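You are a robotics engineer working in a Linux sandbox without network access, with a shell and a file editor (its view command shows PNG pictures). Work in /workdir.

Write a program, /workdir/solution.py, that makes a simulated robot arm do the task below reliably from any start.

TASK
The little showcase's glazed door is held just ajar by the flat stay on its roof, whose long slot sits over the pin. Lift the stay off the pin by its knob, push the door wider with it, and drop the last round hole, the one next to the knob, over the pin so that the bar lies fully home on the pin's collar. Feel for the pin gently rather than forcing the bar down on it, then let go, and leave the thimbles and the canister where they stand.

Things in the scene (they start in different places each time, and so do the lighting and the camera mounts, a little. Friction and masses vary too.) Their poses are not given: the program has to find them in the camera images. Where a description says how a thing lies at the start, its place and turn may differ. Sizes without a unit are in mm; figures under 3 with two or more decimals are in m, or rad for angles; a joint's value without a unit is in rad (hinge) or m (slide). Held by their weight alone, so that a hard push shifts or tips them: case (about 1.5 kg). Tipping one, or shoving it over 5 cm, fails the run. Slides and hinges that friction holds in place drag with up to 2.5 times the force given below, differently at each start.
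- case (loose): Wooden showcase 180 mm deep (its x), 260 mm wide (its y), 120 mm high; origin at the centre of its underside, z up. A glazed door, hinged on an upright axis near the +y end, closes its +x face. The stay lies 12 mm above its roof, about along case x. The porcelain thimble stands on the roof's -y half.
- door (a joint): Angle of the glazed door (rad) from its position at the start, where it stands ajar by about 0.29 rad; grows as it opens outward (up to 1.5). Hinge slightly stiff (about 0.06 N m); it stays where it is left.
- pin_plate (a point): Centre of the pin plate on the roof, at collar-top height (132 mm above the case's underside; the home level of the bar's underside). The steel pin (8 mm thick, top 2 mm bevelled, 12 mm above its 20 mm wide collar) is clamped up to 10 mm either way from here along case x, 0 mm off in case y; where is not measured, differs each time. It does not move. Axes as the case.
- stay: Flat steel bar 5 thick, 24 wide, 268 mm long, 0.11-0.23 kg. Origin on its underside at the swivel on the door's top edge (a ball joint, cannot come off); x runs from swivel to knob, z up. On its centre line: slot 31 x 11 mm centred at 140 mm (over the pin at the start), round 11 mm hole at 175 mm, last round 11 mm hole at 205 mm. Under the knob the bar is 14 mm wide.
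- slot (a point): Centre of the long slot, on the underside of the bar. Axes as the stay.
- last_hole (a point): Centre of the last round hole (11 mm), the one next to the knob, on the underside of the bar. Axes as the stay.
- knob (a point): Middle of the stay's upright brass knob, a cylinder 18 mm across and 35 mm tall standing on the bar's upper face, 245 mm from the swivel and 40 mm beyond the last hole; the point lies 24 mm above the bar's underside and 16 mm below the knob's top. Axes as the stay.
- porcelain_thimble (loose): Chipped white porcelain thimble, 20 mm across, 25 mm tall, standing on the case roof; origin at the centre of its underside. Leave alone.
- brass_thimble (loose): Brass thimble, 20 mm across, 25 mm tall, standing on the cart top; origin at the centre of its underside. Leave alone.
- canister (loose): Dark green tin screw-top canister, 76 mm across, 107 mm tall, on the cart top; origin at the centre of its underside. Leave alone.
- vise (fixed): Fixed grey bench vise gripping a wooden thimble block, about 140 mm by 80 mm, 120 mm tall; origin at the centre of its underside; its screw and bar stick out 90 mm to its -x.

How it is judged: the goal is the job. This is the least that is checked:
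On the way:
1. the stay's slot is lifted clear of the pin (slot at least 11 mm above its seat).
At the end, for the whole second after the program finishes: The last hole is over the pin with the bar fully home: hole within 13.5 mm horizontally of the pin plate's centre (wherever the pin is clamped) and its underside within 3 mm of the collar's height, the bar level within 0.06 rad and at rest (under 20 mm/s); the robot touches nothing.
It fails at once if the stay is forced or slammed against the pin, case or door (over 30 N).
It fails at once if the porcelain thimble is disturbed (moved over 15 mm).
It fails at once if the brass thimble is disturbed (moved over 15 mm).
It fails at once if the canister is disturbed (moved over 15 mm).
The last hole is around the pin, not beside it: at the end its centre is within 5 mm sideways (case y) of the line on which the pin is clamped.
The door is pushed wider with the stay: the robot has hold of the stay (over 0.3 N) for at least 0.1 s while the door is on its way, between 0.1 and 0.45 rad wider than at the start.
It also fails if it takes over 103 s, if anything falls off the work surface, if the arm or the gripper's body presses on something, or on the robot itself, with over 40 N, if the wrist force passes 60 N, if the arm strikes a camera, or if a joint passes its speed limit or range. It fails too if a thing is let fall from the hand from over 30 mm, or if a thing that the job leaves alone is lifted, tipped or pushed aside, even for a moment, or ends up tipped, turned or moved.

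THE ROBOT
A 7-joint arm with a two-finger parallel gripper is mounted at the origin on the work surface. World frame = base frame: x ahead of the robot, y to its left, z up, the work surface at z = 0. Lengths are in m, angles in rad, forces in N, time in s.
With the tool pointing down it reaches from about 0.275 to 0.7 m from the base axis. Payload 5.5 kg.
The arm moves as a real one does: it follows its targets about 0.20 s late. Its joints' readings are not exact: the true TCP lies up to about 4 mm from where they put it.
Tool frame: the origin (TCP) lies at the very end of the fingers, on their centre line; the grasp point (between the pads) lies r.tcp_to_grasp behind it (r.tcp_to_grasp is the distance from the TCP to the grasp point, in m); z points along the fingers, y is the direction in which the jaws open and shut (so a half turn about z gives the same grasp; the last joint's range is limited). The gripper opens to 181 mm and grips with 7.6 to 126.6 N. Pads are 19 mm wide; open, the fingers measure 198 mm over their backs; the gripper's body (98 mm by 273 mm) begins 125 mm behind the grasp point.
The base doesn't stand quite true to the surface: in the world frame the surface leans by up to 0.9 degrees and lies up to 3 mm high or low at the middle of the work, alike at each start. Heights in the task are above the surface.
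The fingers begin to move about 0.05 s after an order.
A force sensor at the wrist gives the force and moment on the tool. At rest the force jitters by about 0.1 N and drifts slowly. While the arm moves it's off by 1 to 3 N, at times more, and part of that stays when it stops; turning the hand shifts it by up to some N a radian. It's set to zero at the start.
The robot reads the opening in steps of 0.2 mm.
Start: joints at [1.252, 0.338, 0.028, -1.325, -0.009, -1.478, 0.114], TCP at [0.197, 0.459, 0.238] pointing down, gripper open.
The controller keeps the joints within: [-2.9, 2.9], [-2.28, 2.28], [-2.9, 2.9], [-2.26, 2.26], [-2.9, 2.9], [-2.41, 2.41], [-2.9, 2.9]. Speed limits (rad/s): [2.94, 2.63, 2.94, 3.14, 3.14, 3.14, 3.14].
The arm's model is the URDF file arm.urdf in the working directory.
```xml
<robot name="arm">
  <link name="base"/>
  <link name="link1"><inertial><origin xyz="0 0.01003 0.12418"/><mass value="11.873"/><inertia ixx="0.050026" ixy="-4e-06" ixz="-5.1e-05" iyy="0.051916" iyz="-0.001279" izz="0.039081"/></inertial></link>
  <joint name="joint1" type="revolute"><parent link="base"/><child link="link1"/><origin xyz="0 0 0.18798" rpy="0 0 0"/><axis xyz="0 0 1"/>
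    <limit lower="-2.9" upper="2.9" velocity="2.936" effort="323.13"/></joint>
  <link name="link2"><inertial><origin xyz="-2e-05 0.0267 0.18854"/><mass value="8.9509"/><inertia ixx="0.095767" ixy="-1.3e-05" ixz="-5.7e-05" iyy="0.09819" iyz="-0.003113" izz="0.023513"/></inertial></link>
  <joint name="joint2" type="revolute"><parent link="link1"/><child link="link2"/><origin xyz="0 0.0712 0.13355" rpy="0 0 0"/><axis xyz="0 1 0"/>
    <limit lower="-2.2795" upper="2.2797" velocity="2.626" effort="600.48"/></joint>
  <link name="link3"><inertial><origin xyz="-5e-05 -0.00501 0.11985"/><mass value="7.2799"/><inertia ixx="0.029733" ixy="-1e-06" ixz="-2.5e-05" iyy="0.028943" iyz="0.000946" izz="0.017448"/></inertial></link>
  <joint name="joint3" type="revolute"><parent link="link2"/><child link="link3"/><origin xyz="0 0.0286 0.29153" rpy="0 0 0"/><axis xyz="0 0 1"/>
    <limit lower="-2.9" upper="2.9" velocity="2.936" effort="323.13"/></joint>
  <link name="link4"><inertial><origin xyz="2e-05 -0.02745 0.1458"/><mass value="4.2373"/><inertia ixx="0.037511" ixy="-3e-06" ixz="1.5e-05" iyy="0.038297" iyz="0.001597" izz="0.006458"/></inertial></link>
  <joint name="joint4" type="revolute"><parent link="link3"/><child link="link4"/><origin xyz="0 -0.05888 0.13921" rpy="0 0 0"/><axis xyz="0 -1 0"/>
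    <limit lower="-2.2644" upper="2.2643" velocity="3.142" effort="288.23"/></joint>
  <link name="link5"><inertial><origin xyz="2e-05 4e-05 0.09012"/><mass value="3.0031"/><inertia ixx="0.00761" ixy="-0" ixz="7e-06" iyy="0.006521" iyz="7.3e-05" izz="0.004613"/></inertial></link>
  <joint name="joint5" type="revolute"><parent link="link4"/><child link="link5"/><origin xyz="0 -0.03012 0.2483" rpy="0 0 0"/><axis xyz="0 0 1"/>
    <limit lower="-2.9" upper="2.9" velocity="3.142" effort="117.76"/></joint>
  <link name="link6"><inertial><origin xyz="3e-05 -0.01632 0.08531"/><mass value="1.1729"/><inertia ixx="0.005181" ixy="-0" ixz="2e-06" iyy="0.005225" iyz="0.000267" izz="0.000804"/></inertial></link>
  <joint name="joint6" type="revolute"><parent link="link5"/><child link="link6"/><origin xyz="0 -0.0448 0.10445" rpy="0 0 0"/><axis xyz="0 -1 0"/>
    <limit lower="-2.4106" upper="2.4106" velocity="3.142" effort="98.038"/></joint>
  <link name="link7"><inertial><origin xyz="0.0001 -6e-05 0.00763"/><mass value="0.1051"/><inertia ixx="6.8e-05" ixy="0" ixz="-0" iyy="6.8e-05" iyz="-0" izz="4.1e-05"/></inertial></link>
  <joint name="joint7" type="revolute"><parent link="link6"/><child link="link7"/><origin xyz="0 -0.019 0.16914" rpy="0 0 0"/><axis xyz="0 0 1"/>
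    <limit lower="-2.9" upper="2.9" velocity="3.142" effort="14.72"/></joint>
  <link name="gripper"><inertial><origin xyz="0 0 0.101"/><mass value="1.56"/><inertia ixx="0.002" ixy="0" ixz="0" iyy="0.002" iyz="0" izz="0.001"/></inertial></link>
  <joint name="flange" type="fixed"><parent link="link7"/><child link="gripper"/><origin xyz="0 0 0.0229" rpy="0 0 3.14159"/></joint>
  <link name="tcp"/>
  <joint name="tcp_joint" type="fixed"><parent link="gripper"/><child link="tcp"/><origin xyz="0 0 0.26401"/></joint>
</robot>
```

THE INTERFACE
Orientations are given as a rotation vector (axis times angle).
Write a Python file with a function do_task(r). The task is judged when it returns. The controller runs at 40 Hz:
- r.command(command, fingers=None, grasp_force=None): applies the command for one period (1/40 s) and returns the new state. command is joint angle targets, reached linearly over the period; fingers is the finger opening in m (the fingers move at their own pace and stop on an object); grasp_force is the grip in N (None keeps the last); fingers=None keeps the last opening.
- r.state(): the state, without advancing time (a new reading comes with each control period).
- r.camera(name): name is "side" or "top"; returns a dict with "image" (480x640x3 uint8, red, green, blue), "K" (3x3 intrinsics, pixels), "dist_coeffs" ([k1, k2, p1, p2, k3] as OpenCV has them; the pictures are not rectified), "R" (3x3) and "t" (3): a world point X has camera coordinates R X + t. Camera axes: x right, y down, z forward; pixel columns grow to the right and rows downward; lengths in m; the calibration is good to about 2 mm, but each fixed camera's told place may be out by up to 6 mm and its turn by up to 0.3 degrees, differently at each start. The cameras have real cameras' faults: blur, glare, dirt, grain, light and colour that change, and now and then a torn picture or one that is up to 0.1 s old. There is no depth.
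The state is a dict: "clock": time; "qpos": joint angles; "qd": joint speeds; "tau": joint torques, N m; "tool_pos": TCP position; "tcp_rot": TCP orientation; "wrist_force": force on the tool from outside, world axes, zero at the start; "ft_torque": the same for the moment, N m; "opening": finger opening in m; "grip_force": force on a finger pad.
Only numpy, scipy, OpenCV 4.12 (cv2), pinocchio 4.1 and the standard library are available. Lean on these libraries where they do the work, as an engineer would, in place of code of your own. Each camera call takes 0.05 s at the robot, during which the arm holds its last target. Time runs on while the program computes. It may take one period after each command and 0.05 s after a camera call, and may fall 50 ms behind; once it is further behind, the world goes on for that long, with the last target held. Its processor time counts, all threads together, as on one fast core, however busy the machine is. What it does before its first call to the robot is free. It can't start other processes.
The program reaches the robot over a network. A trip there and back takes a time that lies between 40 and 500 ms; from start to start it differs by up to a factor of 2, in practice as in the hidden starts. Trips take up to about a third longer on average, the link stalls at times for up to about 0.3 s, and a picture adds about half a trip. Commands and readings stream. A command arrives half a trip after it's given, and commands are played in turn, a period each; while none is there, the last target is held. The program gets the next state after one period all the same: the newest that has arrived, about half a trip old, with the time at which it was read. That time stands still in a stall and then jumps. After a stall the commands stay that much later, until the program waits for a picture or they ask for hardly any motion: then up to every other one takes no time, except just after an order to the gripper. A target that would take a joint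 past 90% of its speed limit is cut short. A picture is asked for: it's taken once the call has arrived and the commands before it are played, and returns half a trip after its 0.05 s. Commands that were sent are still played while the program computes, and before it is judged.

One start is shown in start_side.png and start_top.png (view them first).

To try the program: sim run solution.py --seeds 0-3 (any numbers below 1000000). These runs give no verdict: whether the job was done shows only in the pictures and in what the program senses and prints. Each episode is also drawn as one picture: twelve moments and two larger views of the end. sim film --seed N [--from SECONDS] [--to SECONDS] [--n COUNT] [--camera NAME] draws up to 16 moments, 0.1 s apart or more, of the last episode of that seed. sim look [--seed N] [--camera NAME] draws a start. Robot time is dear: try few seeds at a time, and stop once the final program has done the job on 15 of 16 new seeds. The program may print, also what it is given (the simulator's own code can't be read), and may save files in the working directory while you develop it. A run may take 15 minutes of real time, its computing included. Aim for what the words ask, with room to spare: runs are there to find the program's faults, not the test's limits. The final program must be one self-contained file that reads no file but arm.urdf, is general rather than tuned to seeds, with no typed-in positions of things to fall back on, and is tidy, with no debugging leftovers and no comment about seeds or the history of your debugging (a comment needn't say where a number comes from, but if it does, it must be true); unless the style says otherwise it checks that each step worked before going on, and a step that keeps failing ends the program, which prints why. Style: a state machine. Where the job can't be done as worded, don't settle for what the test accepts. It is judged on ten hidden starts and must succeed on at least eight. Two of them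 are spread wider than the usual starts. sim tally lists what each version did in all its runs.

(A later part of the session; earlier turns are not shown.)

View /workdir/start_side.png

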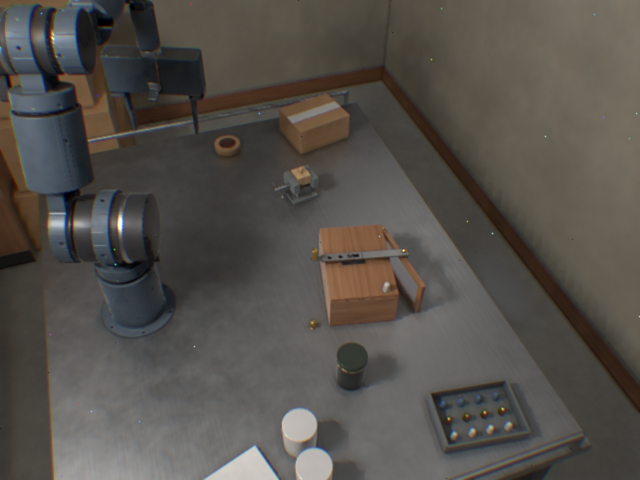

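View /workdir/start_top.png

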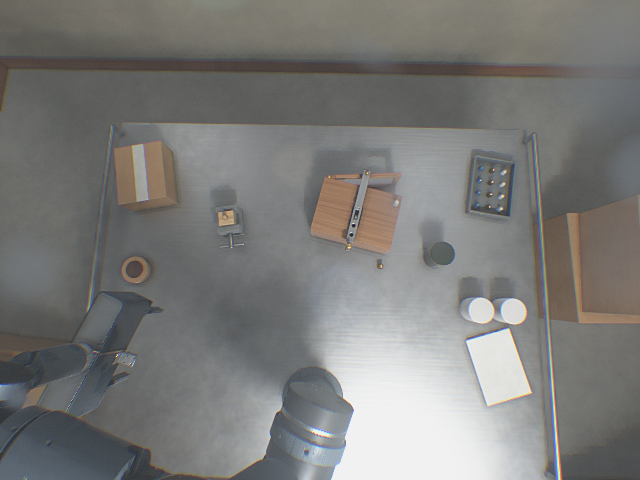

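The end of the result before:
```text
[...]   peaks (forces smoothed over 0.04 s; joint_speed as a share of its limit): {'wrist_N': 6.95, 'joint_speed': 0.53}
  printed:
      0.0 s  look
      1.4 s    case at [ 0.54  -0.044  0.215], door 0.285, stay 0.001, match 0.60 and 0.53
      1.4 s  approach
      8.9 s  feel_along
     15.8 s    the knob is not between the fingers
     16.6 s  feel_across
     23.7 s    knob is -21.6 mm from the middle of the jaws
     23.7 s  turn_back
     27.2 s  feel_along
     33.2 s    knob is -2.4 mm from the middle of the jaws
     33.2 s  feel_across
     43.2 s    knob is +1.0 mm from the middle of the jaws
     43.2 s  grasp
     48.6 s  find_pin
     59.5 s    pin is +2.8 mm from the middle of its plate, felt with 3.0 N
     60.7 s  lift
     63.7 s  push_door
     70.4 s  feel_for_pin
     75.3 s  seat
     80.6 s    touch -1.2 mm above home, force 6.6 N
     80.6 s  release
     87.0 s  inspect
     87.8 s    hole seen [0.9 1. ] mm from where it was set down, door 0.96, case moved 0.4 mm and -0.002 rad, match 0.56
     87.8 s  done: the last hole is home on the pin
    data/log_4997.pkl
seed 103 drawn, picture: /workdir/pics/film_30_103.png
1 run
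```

```bash
cd /workdir; sim run solution.py --seeds 200-207 > f1.txt; grep -v ' s  \(look\|approach\|feel_along\|feel_across\|grasp\|find_pin\|lift\|push_door\|feel_for_pin\|seat\|release\|inspect\)$\|printed' f1.txt | sed 's/(forces.*limit)//'
```

```text
seed 200: ran (63.6 s, 1.37 s of it while the program computed)
  peaks : {'wrist_N': 7.16, 'joint_speed': 0.48}
      1.4 s    case at [ 0.614  0.067 -0.195], door 0.285, stay -0.000, match 0.59 and 0.66
     13.8 s    knob is -4.7 mm from the middle of the jaws
     23.3 s    knob is -2.0 mm from the middle of the jaws
     33.5 s    pin is -8.7 mm from the middle of its plate, felt with 3.1 N
     54.4 s    touch -0.7 mm above home, force 6.6 N
     61.4 s    hole seen [-0.5 -1.2] mm from where it was set down, door 0.82, case moved 0.4 mm and -0.005 rad, match 0.52
     61.4 s  done: the last hole is home on the pin
seed 201: ran (71.53 s, 1.05 s of it while the program computed)
  peaks : {'wrist_N': 6.02, 'joint_speed': 0.48}
      1.3 s    case at [ 0.573 -0.001  0.047], door 0.287, stay 0.009, match 0.69 and 0.73
     15.1 s    knob is -0.4 mm from the middle of the jaws
     22.9 s    knob is -8.5 mm from the middle of the jaws
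     41.7 s    pin is +8.0 mm from the middle of its plate, felt with 2.5 N
     62.7 s    touch -0.9 mm above home, force 6.4 N
     69.9 s    hole seen [ 0.3 -2.3] mm from where it was set down, door 1.00, case moved 0.4 mm and -0.002 rad, match 0.56
     69.9 s  done: the last hole is home on the pin
seed 202: ran (65.74 s, 1.71 s of it while the program computed)
  peaks : {'wrist_N': 8.18, 'joint_speed': 0.48}
      1.4 s    case at [0.584 0.096 0.107], door 0.284, stay -0.004, match 0.41 and 0.61
     16.1 s    knob is +0.4 mm from the middle of the jaws
     24.8 s    knob is -4.7 mm from the middle of the jaws
     35.1 s    pin is -6.9 mm from the middle of its plate, felt with 3.0 N
     56.7 s    touch -1.1 mm above home, force 8.7 N
     63.7 s    hole seen [ 1.4 -0.1] mm from where it was set down, door 0.86, case moved 0.5 mm and -0.005 rad, match 0.36
     63.7 s  done: the last hole is home on the pin
seed 203: ran (69.35 s, 0.98 s of it while the program computed)
  peaks : {'wrist_N': 5.19, 'joint_speed': 0.48}
      1.5 s    case at [ 0.609 -0.087 -0.166], door 0.296, stay 0.009, match 0.64 and 0.64
     14.7 s    knob is -2.6 mm from the middle of the jaws
     22.5 s    knob is -9.5 mm from the middle of the jaws
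     38.8 s    pin is +5.6 mm from the middle of its plate, felt with 2.8 N
     60.2 s    touch -1.3 mm above home, force 5.3 N
     67.7 s    hole seen [-1.3 -0.6] mm from where it was set down, door 0.96, case moved 0.1 mm and +0.003 rad, match 0.58
     67.7 s  done: the last hole is home on the pin
seed 204: ran (75.49 s, 2.47 s of it while the program computed)
  peaks : {'wrist_N': 6.24, 'joint_speed': 0.48}
      1.5 s    case at [ 0.573  0.149 -0.172], door 0.278, stay -0.003, match 0.33 and 0.55
     15.5 s    knob is -2.1 mm from the middle of the jaws
     25.2 s    knob is +1.5 mm from the middle of the jaws
     44.7 s    pin is +8.9 mm from the middle of its plate, felt with 3.3 N
     65.8 s    touch -0.9 mm above home, force 5.7 N
     73.2 s    hole seen [ 0.  -2.1] mm from where it was set down, door 1.01, case moved 1.3 mm and -0.008 rad, match 0.21
     73.2 s  done: the last hole is home on the pin
seed 205: ran (67.01 s, 1.31 s of it while the program computed)
  peaks : {'wrist_N': 6.17, 'joint_speed': 0.48}
      1.5 s    case at [ 0.547 -0.047 -0.186], door 0.287, stay -0.001, match 0.64 and 0.55
     15.3 s    knob is -1.7 mm from the middle of the jaws
     23.9 s    knob is -6.1 mm from the middle of the jaws
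     37.4 s    pin is -1.7 mm from the middle of its plate, felt with 2.6 N
     58.1 s    touch -0.8 mm above home, force 6.2 N
     65.3 s    hole seen [-0.5 -0.4] mm from where it was set down, door 0.89, case moved 0.9 mm and -0.001 rad, match 0.54
     65.3 s  done: the last hole is home on the pin
seed 206: ran (69.48 s, 1.05 s of it while the program computed)
  peaks : {'wrist_N': 5.04, 'joint_speed': 0.48}
      1.5 s    case at [ 0.6   -0.113 -0.11 ], door 0.289, stay 0.005, match 0.54 and 0.51
     14.7 s    knob is -2.6 mm from the middle of the jaws
     23.4 s    knob is -5.2 mm from the middle of the jaws
     39.7 s    pin is +3.4 mm from the middle of its plate, felt with 2.6 N
     60.6 s    touch -0.9 mm above home, force 5.5 N
     67.8 s    hole seen [-1.1 -0.8] mm from where it was set down, door 0.94, case moved 0.2 mm and -0.001 rad, match 0.46
     67.8 s  done: the last hole is home on the pin
seed 207: ran (70.73 s, 1.82 s of it while the program computed)
  peaks : {'wrist_N': 6.42, 'joint_speed': 0.48}
      1.9 s    case at [0.58  0.039 0.041], door 0.289, stay 0.001, match 0.46 and 0.35
     14.1 s    knob is -8.2 mm from the middle of the jaws
     23.2 s    knob is -4.5 mm from the middle of the jaws
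     40.0 s    pin is +3.9 mm from the middle of its plate, felt with 2.7 N
     61.3 s    touch -1.2 mm above home, force 6.6 N
     68.6 s    hole seen [-0.7 -1.9] mm from where it was set down, door 0.95, case moved 0.5 mm and -0.003 rad, match 0.28
     68.6 s  done: the last hole is home on the pin
seed 200 drawn, picture: /workdir/pics/film_38_200.png
seed 201 drawn, picture: /workdir/pics/film_38_201.png
seed 202 drawn, picture: /workdir/pics/film_38_202.png
seed 203 drawn, picture: /workdir/pics/film_38_203.png
seed 204 drawn, picture: /workdir/pics/film_38_204.png
seed 205 drawn, picture: /workdir/pics/film_38_205.png
seed 206 drawn, picture: /workdir/pics/film_38_206.png
seed 207 drawn, picture: /workdir/pics/film_38_207.png
8 run
```

```bash
cd /workdir; sim run solution.py --seeds 208-215 > f2.txt; grep -v ' s  \(look\|approach\|feel_along\|feel_across\|grasp\|find_pin\|lift\|push_door\|feel_for_pin\|seat\|release\|inspect\)$\|printed\|drawn' f2.txt | sed 's/(forces.*limit)//'; python - <<'E'
import cv2,glob,numpy as np
t=[]
for s in range(200,216):
    im=cv2.imread(glob.glob(f'pics/film_*_{s}.png')[0])
    a=cv2.resize(im[675+110:675+330,190:440],None,fx=1.9,fy=1.9,interpolation=cv2.INTER_CUBIC); cv2.putText(a,str(s),(5,20),0,.7,(0,255,255),2); t.append(a)
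cv2.imwrite('z.png',np.vstack([np.hstack(t[j:j+4]) for j in range(0,16,4)]))
t=[]
for s in range(200,216):
    im=cv2.imread(glob.glob(f'pics/film_*_{s}.png')[0])
    a=cv2.resize(im[675+150:675+370,600+220:600+450],None,fx=2,fy=2,interpolation=cv2.INTER_CUBIC); cv2.putText(a,str(s),(5,20),0,.7,(0,255,255),2); t.append(a)
cv2.imwrite('z2.png',np.vstack([np.hstack(t[j:j+4]) for j in range(0,16,4)]))
E
sim tally | tail -20
```

View /workdir/z.png

View /workdir/z2.png

```text
seed 208: ran (70.02 s, 2.28 s of it while the program computed)
  peaks : {'wrist_N': 7.51, 'joint_speed': 0.48}
      2.2 s    case at [ 0.575 -0.038  0.023], door 0.284, stay 0.003, match 0.65 and 0.69
     17.3 s    knob is -1.0 mm from the middle of the jaws
     26.4 s    knob is -3.7 mm from the middle of the jaws
     39.3 s    pin is -4.2 mm from the middle of its plate, felt with 3.2 N
     60.4 s    touch -0.8 mm above home, force 7.4 N
     68.2 s    hole seen [-1.4 -1.5] mm from where it was set down, door 0.85, case moved 0.1 mm and +0.000 rad, match 0.60
     68.2 s  done: the last hole is home on the pin
seed 209: ran (64.99 s, 1.44 s of it while the program computed)
  peaks : {'wrist_N': 6.82, 'joint_speed': 0.48}
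      1.9 s    case at [ 0.59   0.04  -0.295], door 0.281, stay -0.008, match 0.38 and 0.39
     15.3 s    knob is -3.4 mm from the middle of the jaws
     24.6 s    knob is +3.3 mm from the middle of the jaws
     35.0 s    pin is -7.8 mm from the middle of its plate, felt with 3.0 N
     55.8 s    touch -0.7 mm above home, force 6.7 N
     63.1 s    hole seen [-0.6  0.3] mm from where it was set down, door 0.83, case moved 0.6 mm and -0.008 rad, match 0.32
     63.1 s  done: the last hole is home on the pin
seed 210: ran (73.48 s, 2.46 s of it while the program computed)
  peaks : {'wrist_N': 19.3, 'joint_speed': 0.48}
      2.0 s    case at [ 0.563 -0.025  0.063], door 0.282, stay 0.002, match 0.40 and 0.60
     16.4 s    knob is -5.5 mm from the middle of the jaws
     26.5 s    knob is +0.2 mm from the middle of the jaws
     43.6 s    pin is +6.3 mm from the middle of its plate, felt with 2.5 N
     64.6 s    touch -0.8 mm above home, force 7.7 N
     71.8 s    hole seen [-0.3 -2. ] mm from where it was set down, door 0.98, case moved 0.4 mm and -0.006 rad, match 0.32
     71.8 s  done: the last hole is home on the pin
seed 211: ran (63.88 s, 1.68 s of it while the program computed)
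  peaks : {'wrist_N': 6.14, 'joint_speed': 0.48}
      1.7 s    case at [0.591 0.066 0.081], door 0.285, stay -0.002, match 0.59 and 0.68
     13.7 s    knob is -8.2 mm from the middle of the jaws
     23.2 s    knob is -2.6 mm from the middle of the jaws
     33.2 s    pin is -7.2 mm from the middle of its plate, felt with 3.3 N
     54.6 s    touch -1.1 mm above home, force 5.9 N
     61.7 s    hole seen [-1.7 -1.6] mm from where it was set down, door 0.82, case moved 0.3 mm and -0.001 rad, match 0.53
     61.7 s  done: the last hole is home on the pin
seed 212: ran (66.88 s, 2.57 s of it while the program computed)
  peaks : {'wrist_N': 5.75, 'joint_speed': 0.48}
      1.3 s    case at [ 0.559 -0.063  0.178], door 0.287, stay -0.005, match 0.63 and 0.32
     16.2 s    knob is +1.5 mm from the middle of the jaws
     25.8 s    knob is +2.1 mm from the middle of the jaws
     37.5 s    pin is -4.9 mm from the middle of its plate, felt with 3.1 N
     58.2 s    touch -0.6 mm above home, force 5.9 N
     65.2 s    hole seen [-0.1  1.1] mm from where it was set down, door 0.86, case moved 0.2 mm and -0.007 rad, match 0.58
     65.2 s  done: the last hole is home on the pin
seed 213: ran (65.83 s, 2.08 s of it while the program computed)
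  peaks : {'wrist_N': 5.95, 'joint_speed': 0.48}
      1.8 s    case at [ 0.573  0.146 -0.073], door 0.298, stay 0.003, match 0.48 and 0.47
     14.2 s    knob is -9.1 mm from the middle of the jaws
     23.6 s    knob is -2.7 mm from the middle of the jaws
     35.7 s    pin is -2.7 mm from the middle of its plate, felt with 2.8 N
     56.5 s    touch -0.7 mm above home, force 6.2 N
     63.9 s    hole seen [-1.7 -1.4] mm from where it was set down, door 0.87, case moved 0.1 mm and -0.002 rad, match 0.44
     63.9 s  done: the last hole is home on the pin
seed 214: ran (67.76 s, 2.23 s of it while the program computed)
  peaks : {'wrist_N': 5.18, 'joint_speed': 0.48}
      1.4 s    case at [ 0.56  -0.036  0.235], door 0.293, stay 0.006, match 0.66 and 0.56
     15.8 s    knob is +2.3 mm from the middle of the jaws
     24.2 s    knob is -7.0 mm from the middle of the jaws
     38.2 s    pin is +0.8 mm from the middle of its plate, felt with 2.8 N
     58.9 s    touch -0.7 mm above home, force 5.5 N
     66.0 s    hole seen [-1.6 -1.3] mm from where it was set down, door 0.90, case moved 0.3 mm and +0.002 rad, match 0.61
     66.0 s  done: the last hole is home on the pin
seed 215: ran (73.72 s, 2.25 s of it while the program computed)
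  peaks : {'wrist_N': 7.05, 'joint_speed': 0.48}
      2.0 s    case at [0.581 0.025 0.211], door 0.287, stay -0.007, match 0.51 and 0.40
     16.8 s    knob is -1.9 mm from the middle of the jaws
     25.2 s    knob is -7.4 mm from the middle of the jaws
     43.5 s    pin is +8.2 mm from the middle of its plate, felt with 3.5 N
     64.6 s    touch -0.8 mm above home, force 6.7 N
     72.0 s    hole seen [-1.  -0.7] mm from where it was set down, door 0.99, case moved 0.7 mm and -0.008 rad, match 0.37
     72.0 s  done: the last hole is home on the pin
8 run
versions 1-2: 13 runs
version 3, dev.py: 1 runs, on seeds 1; peak wrist force 10 N, highest fall 0 mm, largest shift of a thing to be left alone 1 mm
version 4, dev.py: 4 runs, on seeds 2-5; peak wrist force 8 N, highest fall 0 mm, largest shift of a thing to be left alone 0 mm
version 5, dev.py: 1 runs, on seeds 6; peak wrist force 6 N, highest fall 0 mm, largest shift of a thing to be left alone 0 mm
version 6, dev.py: 1 runs, on seeds 7; peak wrist force 9 N, highest fall 0 mm, largest shift of a thing to be left alone 0 mm
version 7, dev.py: 1 runs, on seeds 7; peak wrist force 6 N, highest fall 0 mm, largest shift of a thing to be left alone 0 mm
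version 8, dev.py: 1 runs, on seeds 8; peak wrist force 8 N, highest fall 0 mm, largest shift of a thing to be left alone 4 mm
version 9, dev.py: 1 runs, on seeds 8; peak wrist force 8 N, highest fall 0 mm, largest shift of a thing to be left alone 1 mm
version 10, dev.py: 1 runs, on seeds 9; peak wrist force 7 N, highest fall 0 mm, largest shift of a thing to be left alone 0 mm
version 11, dev.py: 1 runs, on seeds 10; peak wrist force 8 N, highest fall 0 mm, largest shift of a thing to be left alone 0 mm
version 12, solution.py: 4 runs, on seeds 100-103; peak wrist force 8 N, highest fall 0 mm, largest shift of a thing to be left alone 1 mm
version 13, dev.py: 1 runs, on seeds 103; peak wrist force 7 N, highest fall 0 mm, largest shift of a thing to be left alone 0 mm
version 14, solution.py as it stands: 16 runs, on seeds 200-215; peak wrist force 19 N, highest fall 0 mm, largest shift of a thing to be left alone 1 mm
```

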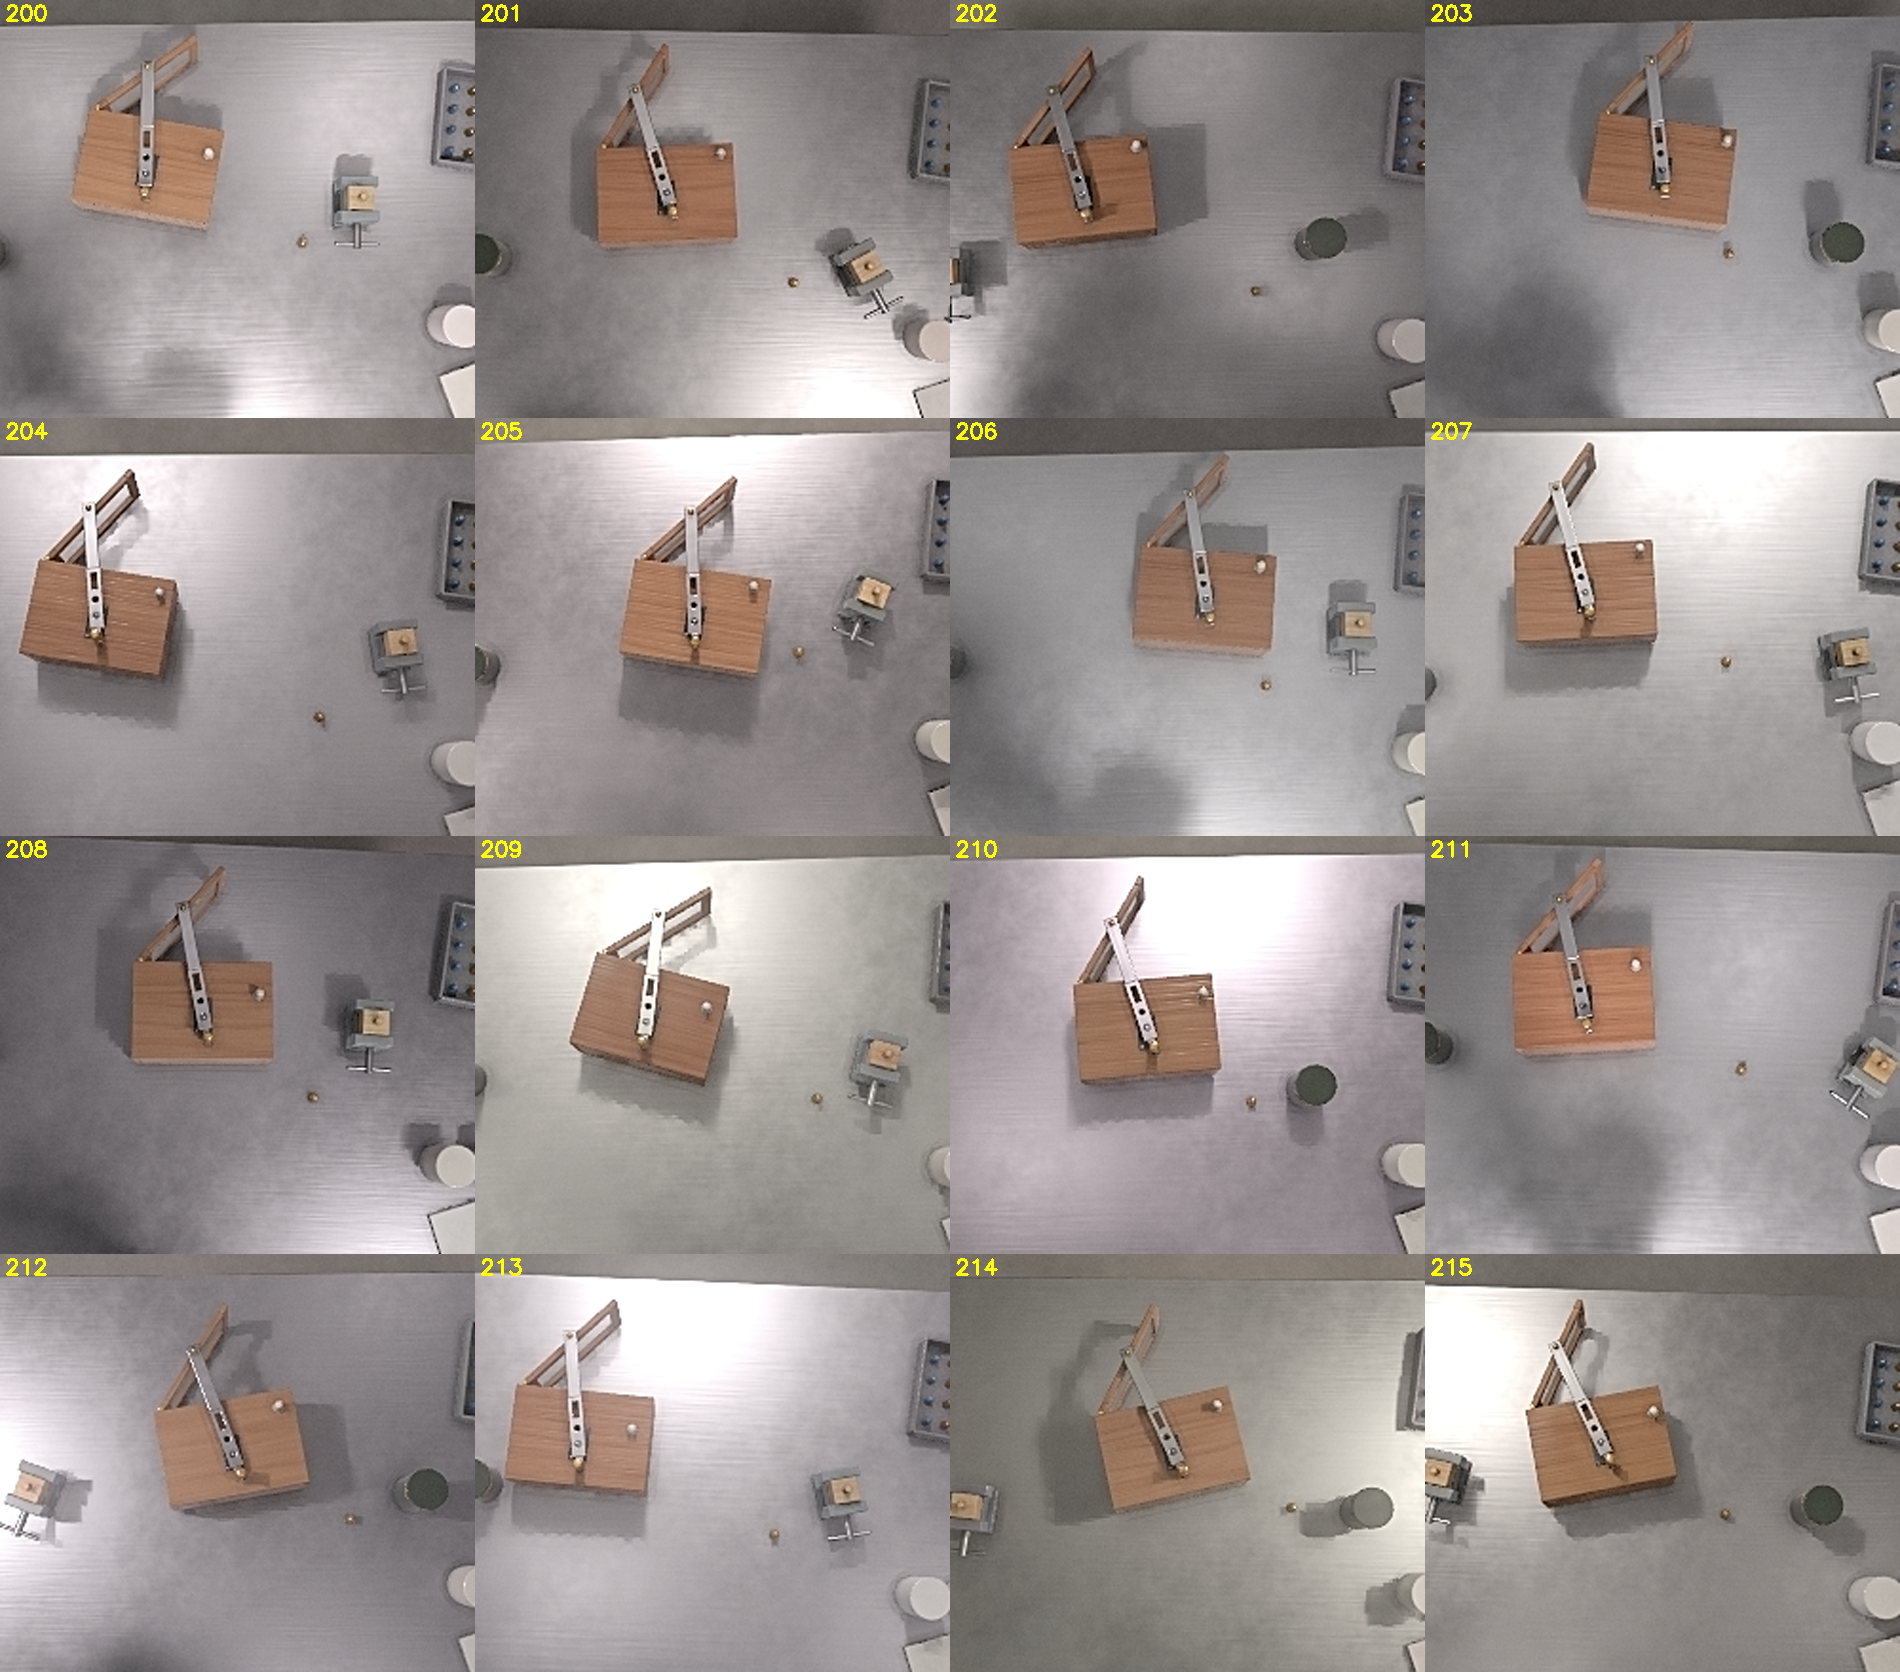

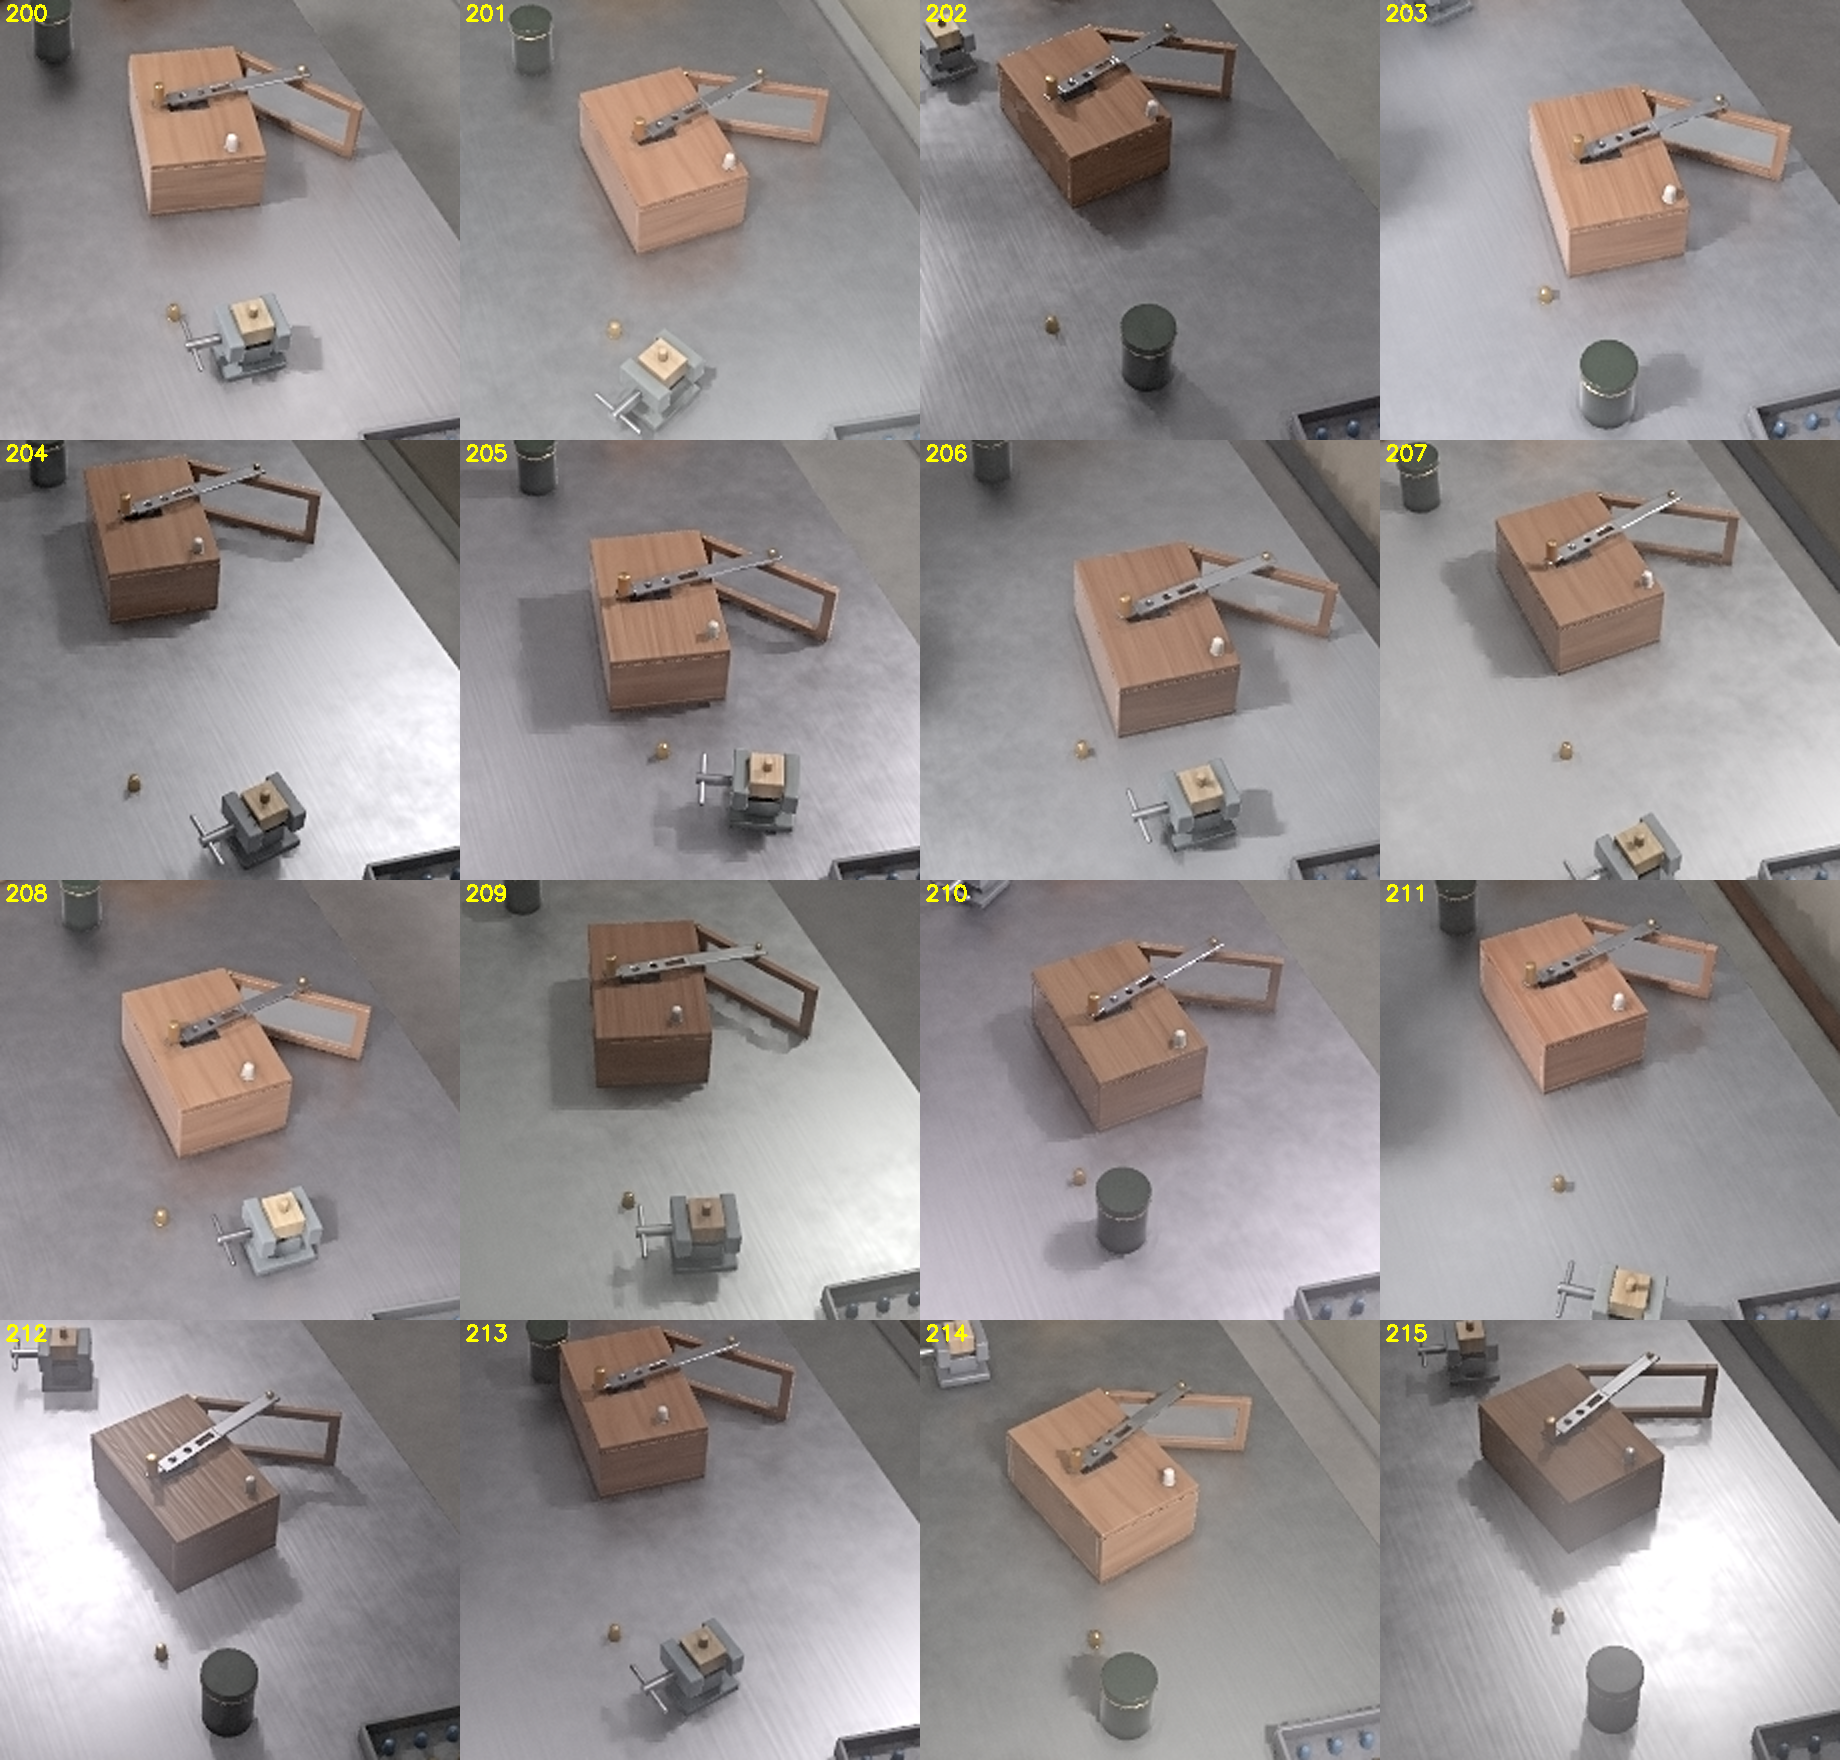

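```bash
cd /workdir; grep -A22 'seed 210: ran' f2.txt; sim film --seed 210 --from 4 --to 70 --n 16 --camera side; mkdir -p dev; mv cap.py m.py v0.py vis.py tv.py arm.py e1*.py plot.py pics.py dev.py devtail.py *.pkl f1.txt f2.txt m_*.png p.png z*.png data dev/; rm -rf __pycache__; grep -n -i 'seed\|pickle\|debug\|open(' solution.py; ls; cp "$(ls -t pics/* | head -1)" /tmp/f.png
```

View /tmp/f.png

```text
seed 210: ran (73.48 s, 2.46 s of it while the program computed)
  peaks (forces smoothed over 0.04 s; joint_speed as a share of its limit): {'wrist_N': 19.3, 'joint_speed': 0.48}
  printed:
      0.0 s  look
      2.0 s    case at [ 0.563 -0.025  0.063], door 0.282, stay 0.002, match 0.40 and 0.60
      2.0 s  approach
     11.2 s  feel_along
     16.4 s    knob is -5.5 mm from the middle of the jaws
     16.4 s  feel_across
     26.5 s    knob is +0.2 mm from the middle of the jaws
     26.5 s  grasp
     30.7 s  find_pin
     43.6 s    pin is +6.3 mm from the middle of its plate, felt with 2.5 N
     44.8 s  lift
     47.8 s  push_door
     54.5 s  feel_for_pin
     59.4 s  seat
     64.6 s    touch -0.8 mm above home, force 7.7 N
     64.6 s  release
     70.9 s  inspect
     71.8 s    hole seen [-0.3 -2. ] mm from where it was set down, door 0.98, case moved 0.4 mm and -0.006 rad, match 0.32
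     71.8 s  done: the last hole is home on the pin
seed 211: ran (63.88 s, 1.68 s of it while the program computed)
picture: /workdir/pics/part_0_210.png
arm.urdf
dev
pics
solution.py
start_side.png
start_top.png
```

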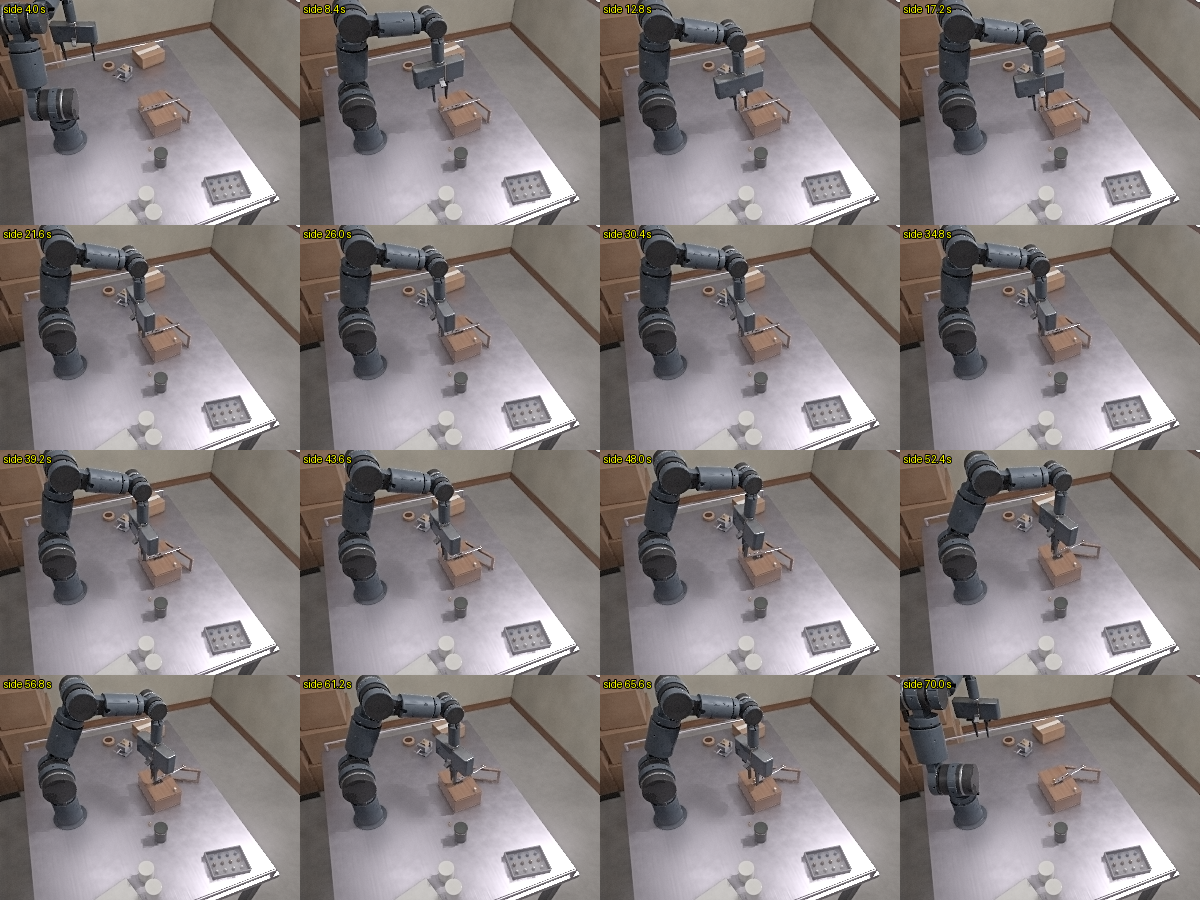

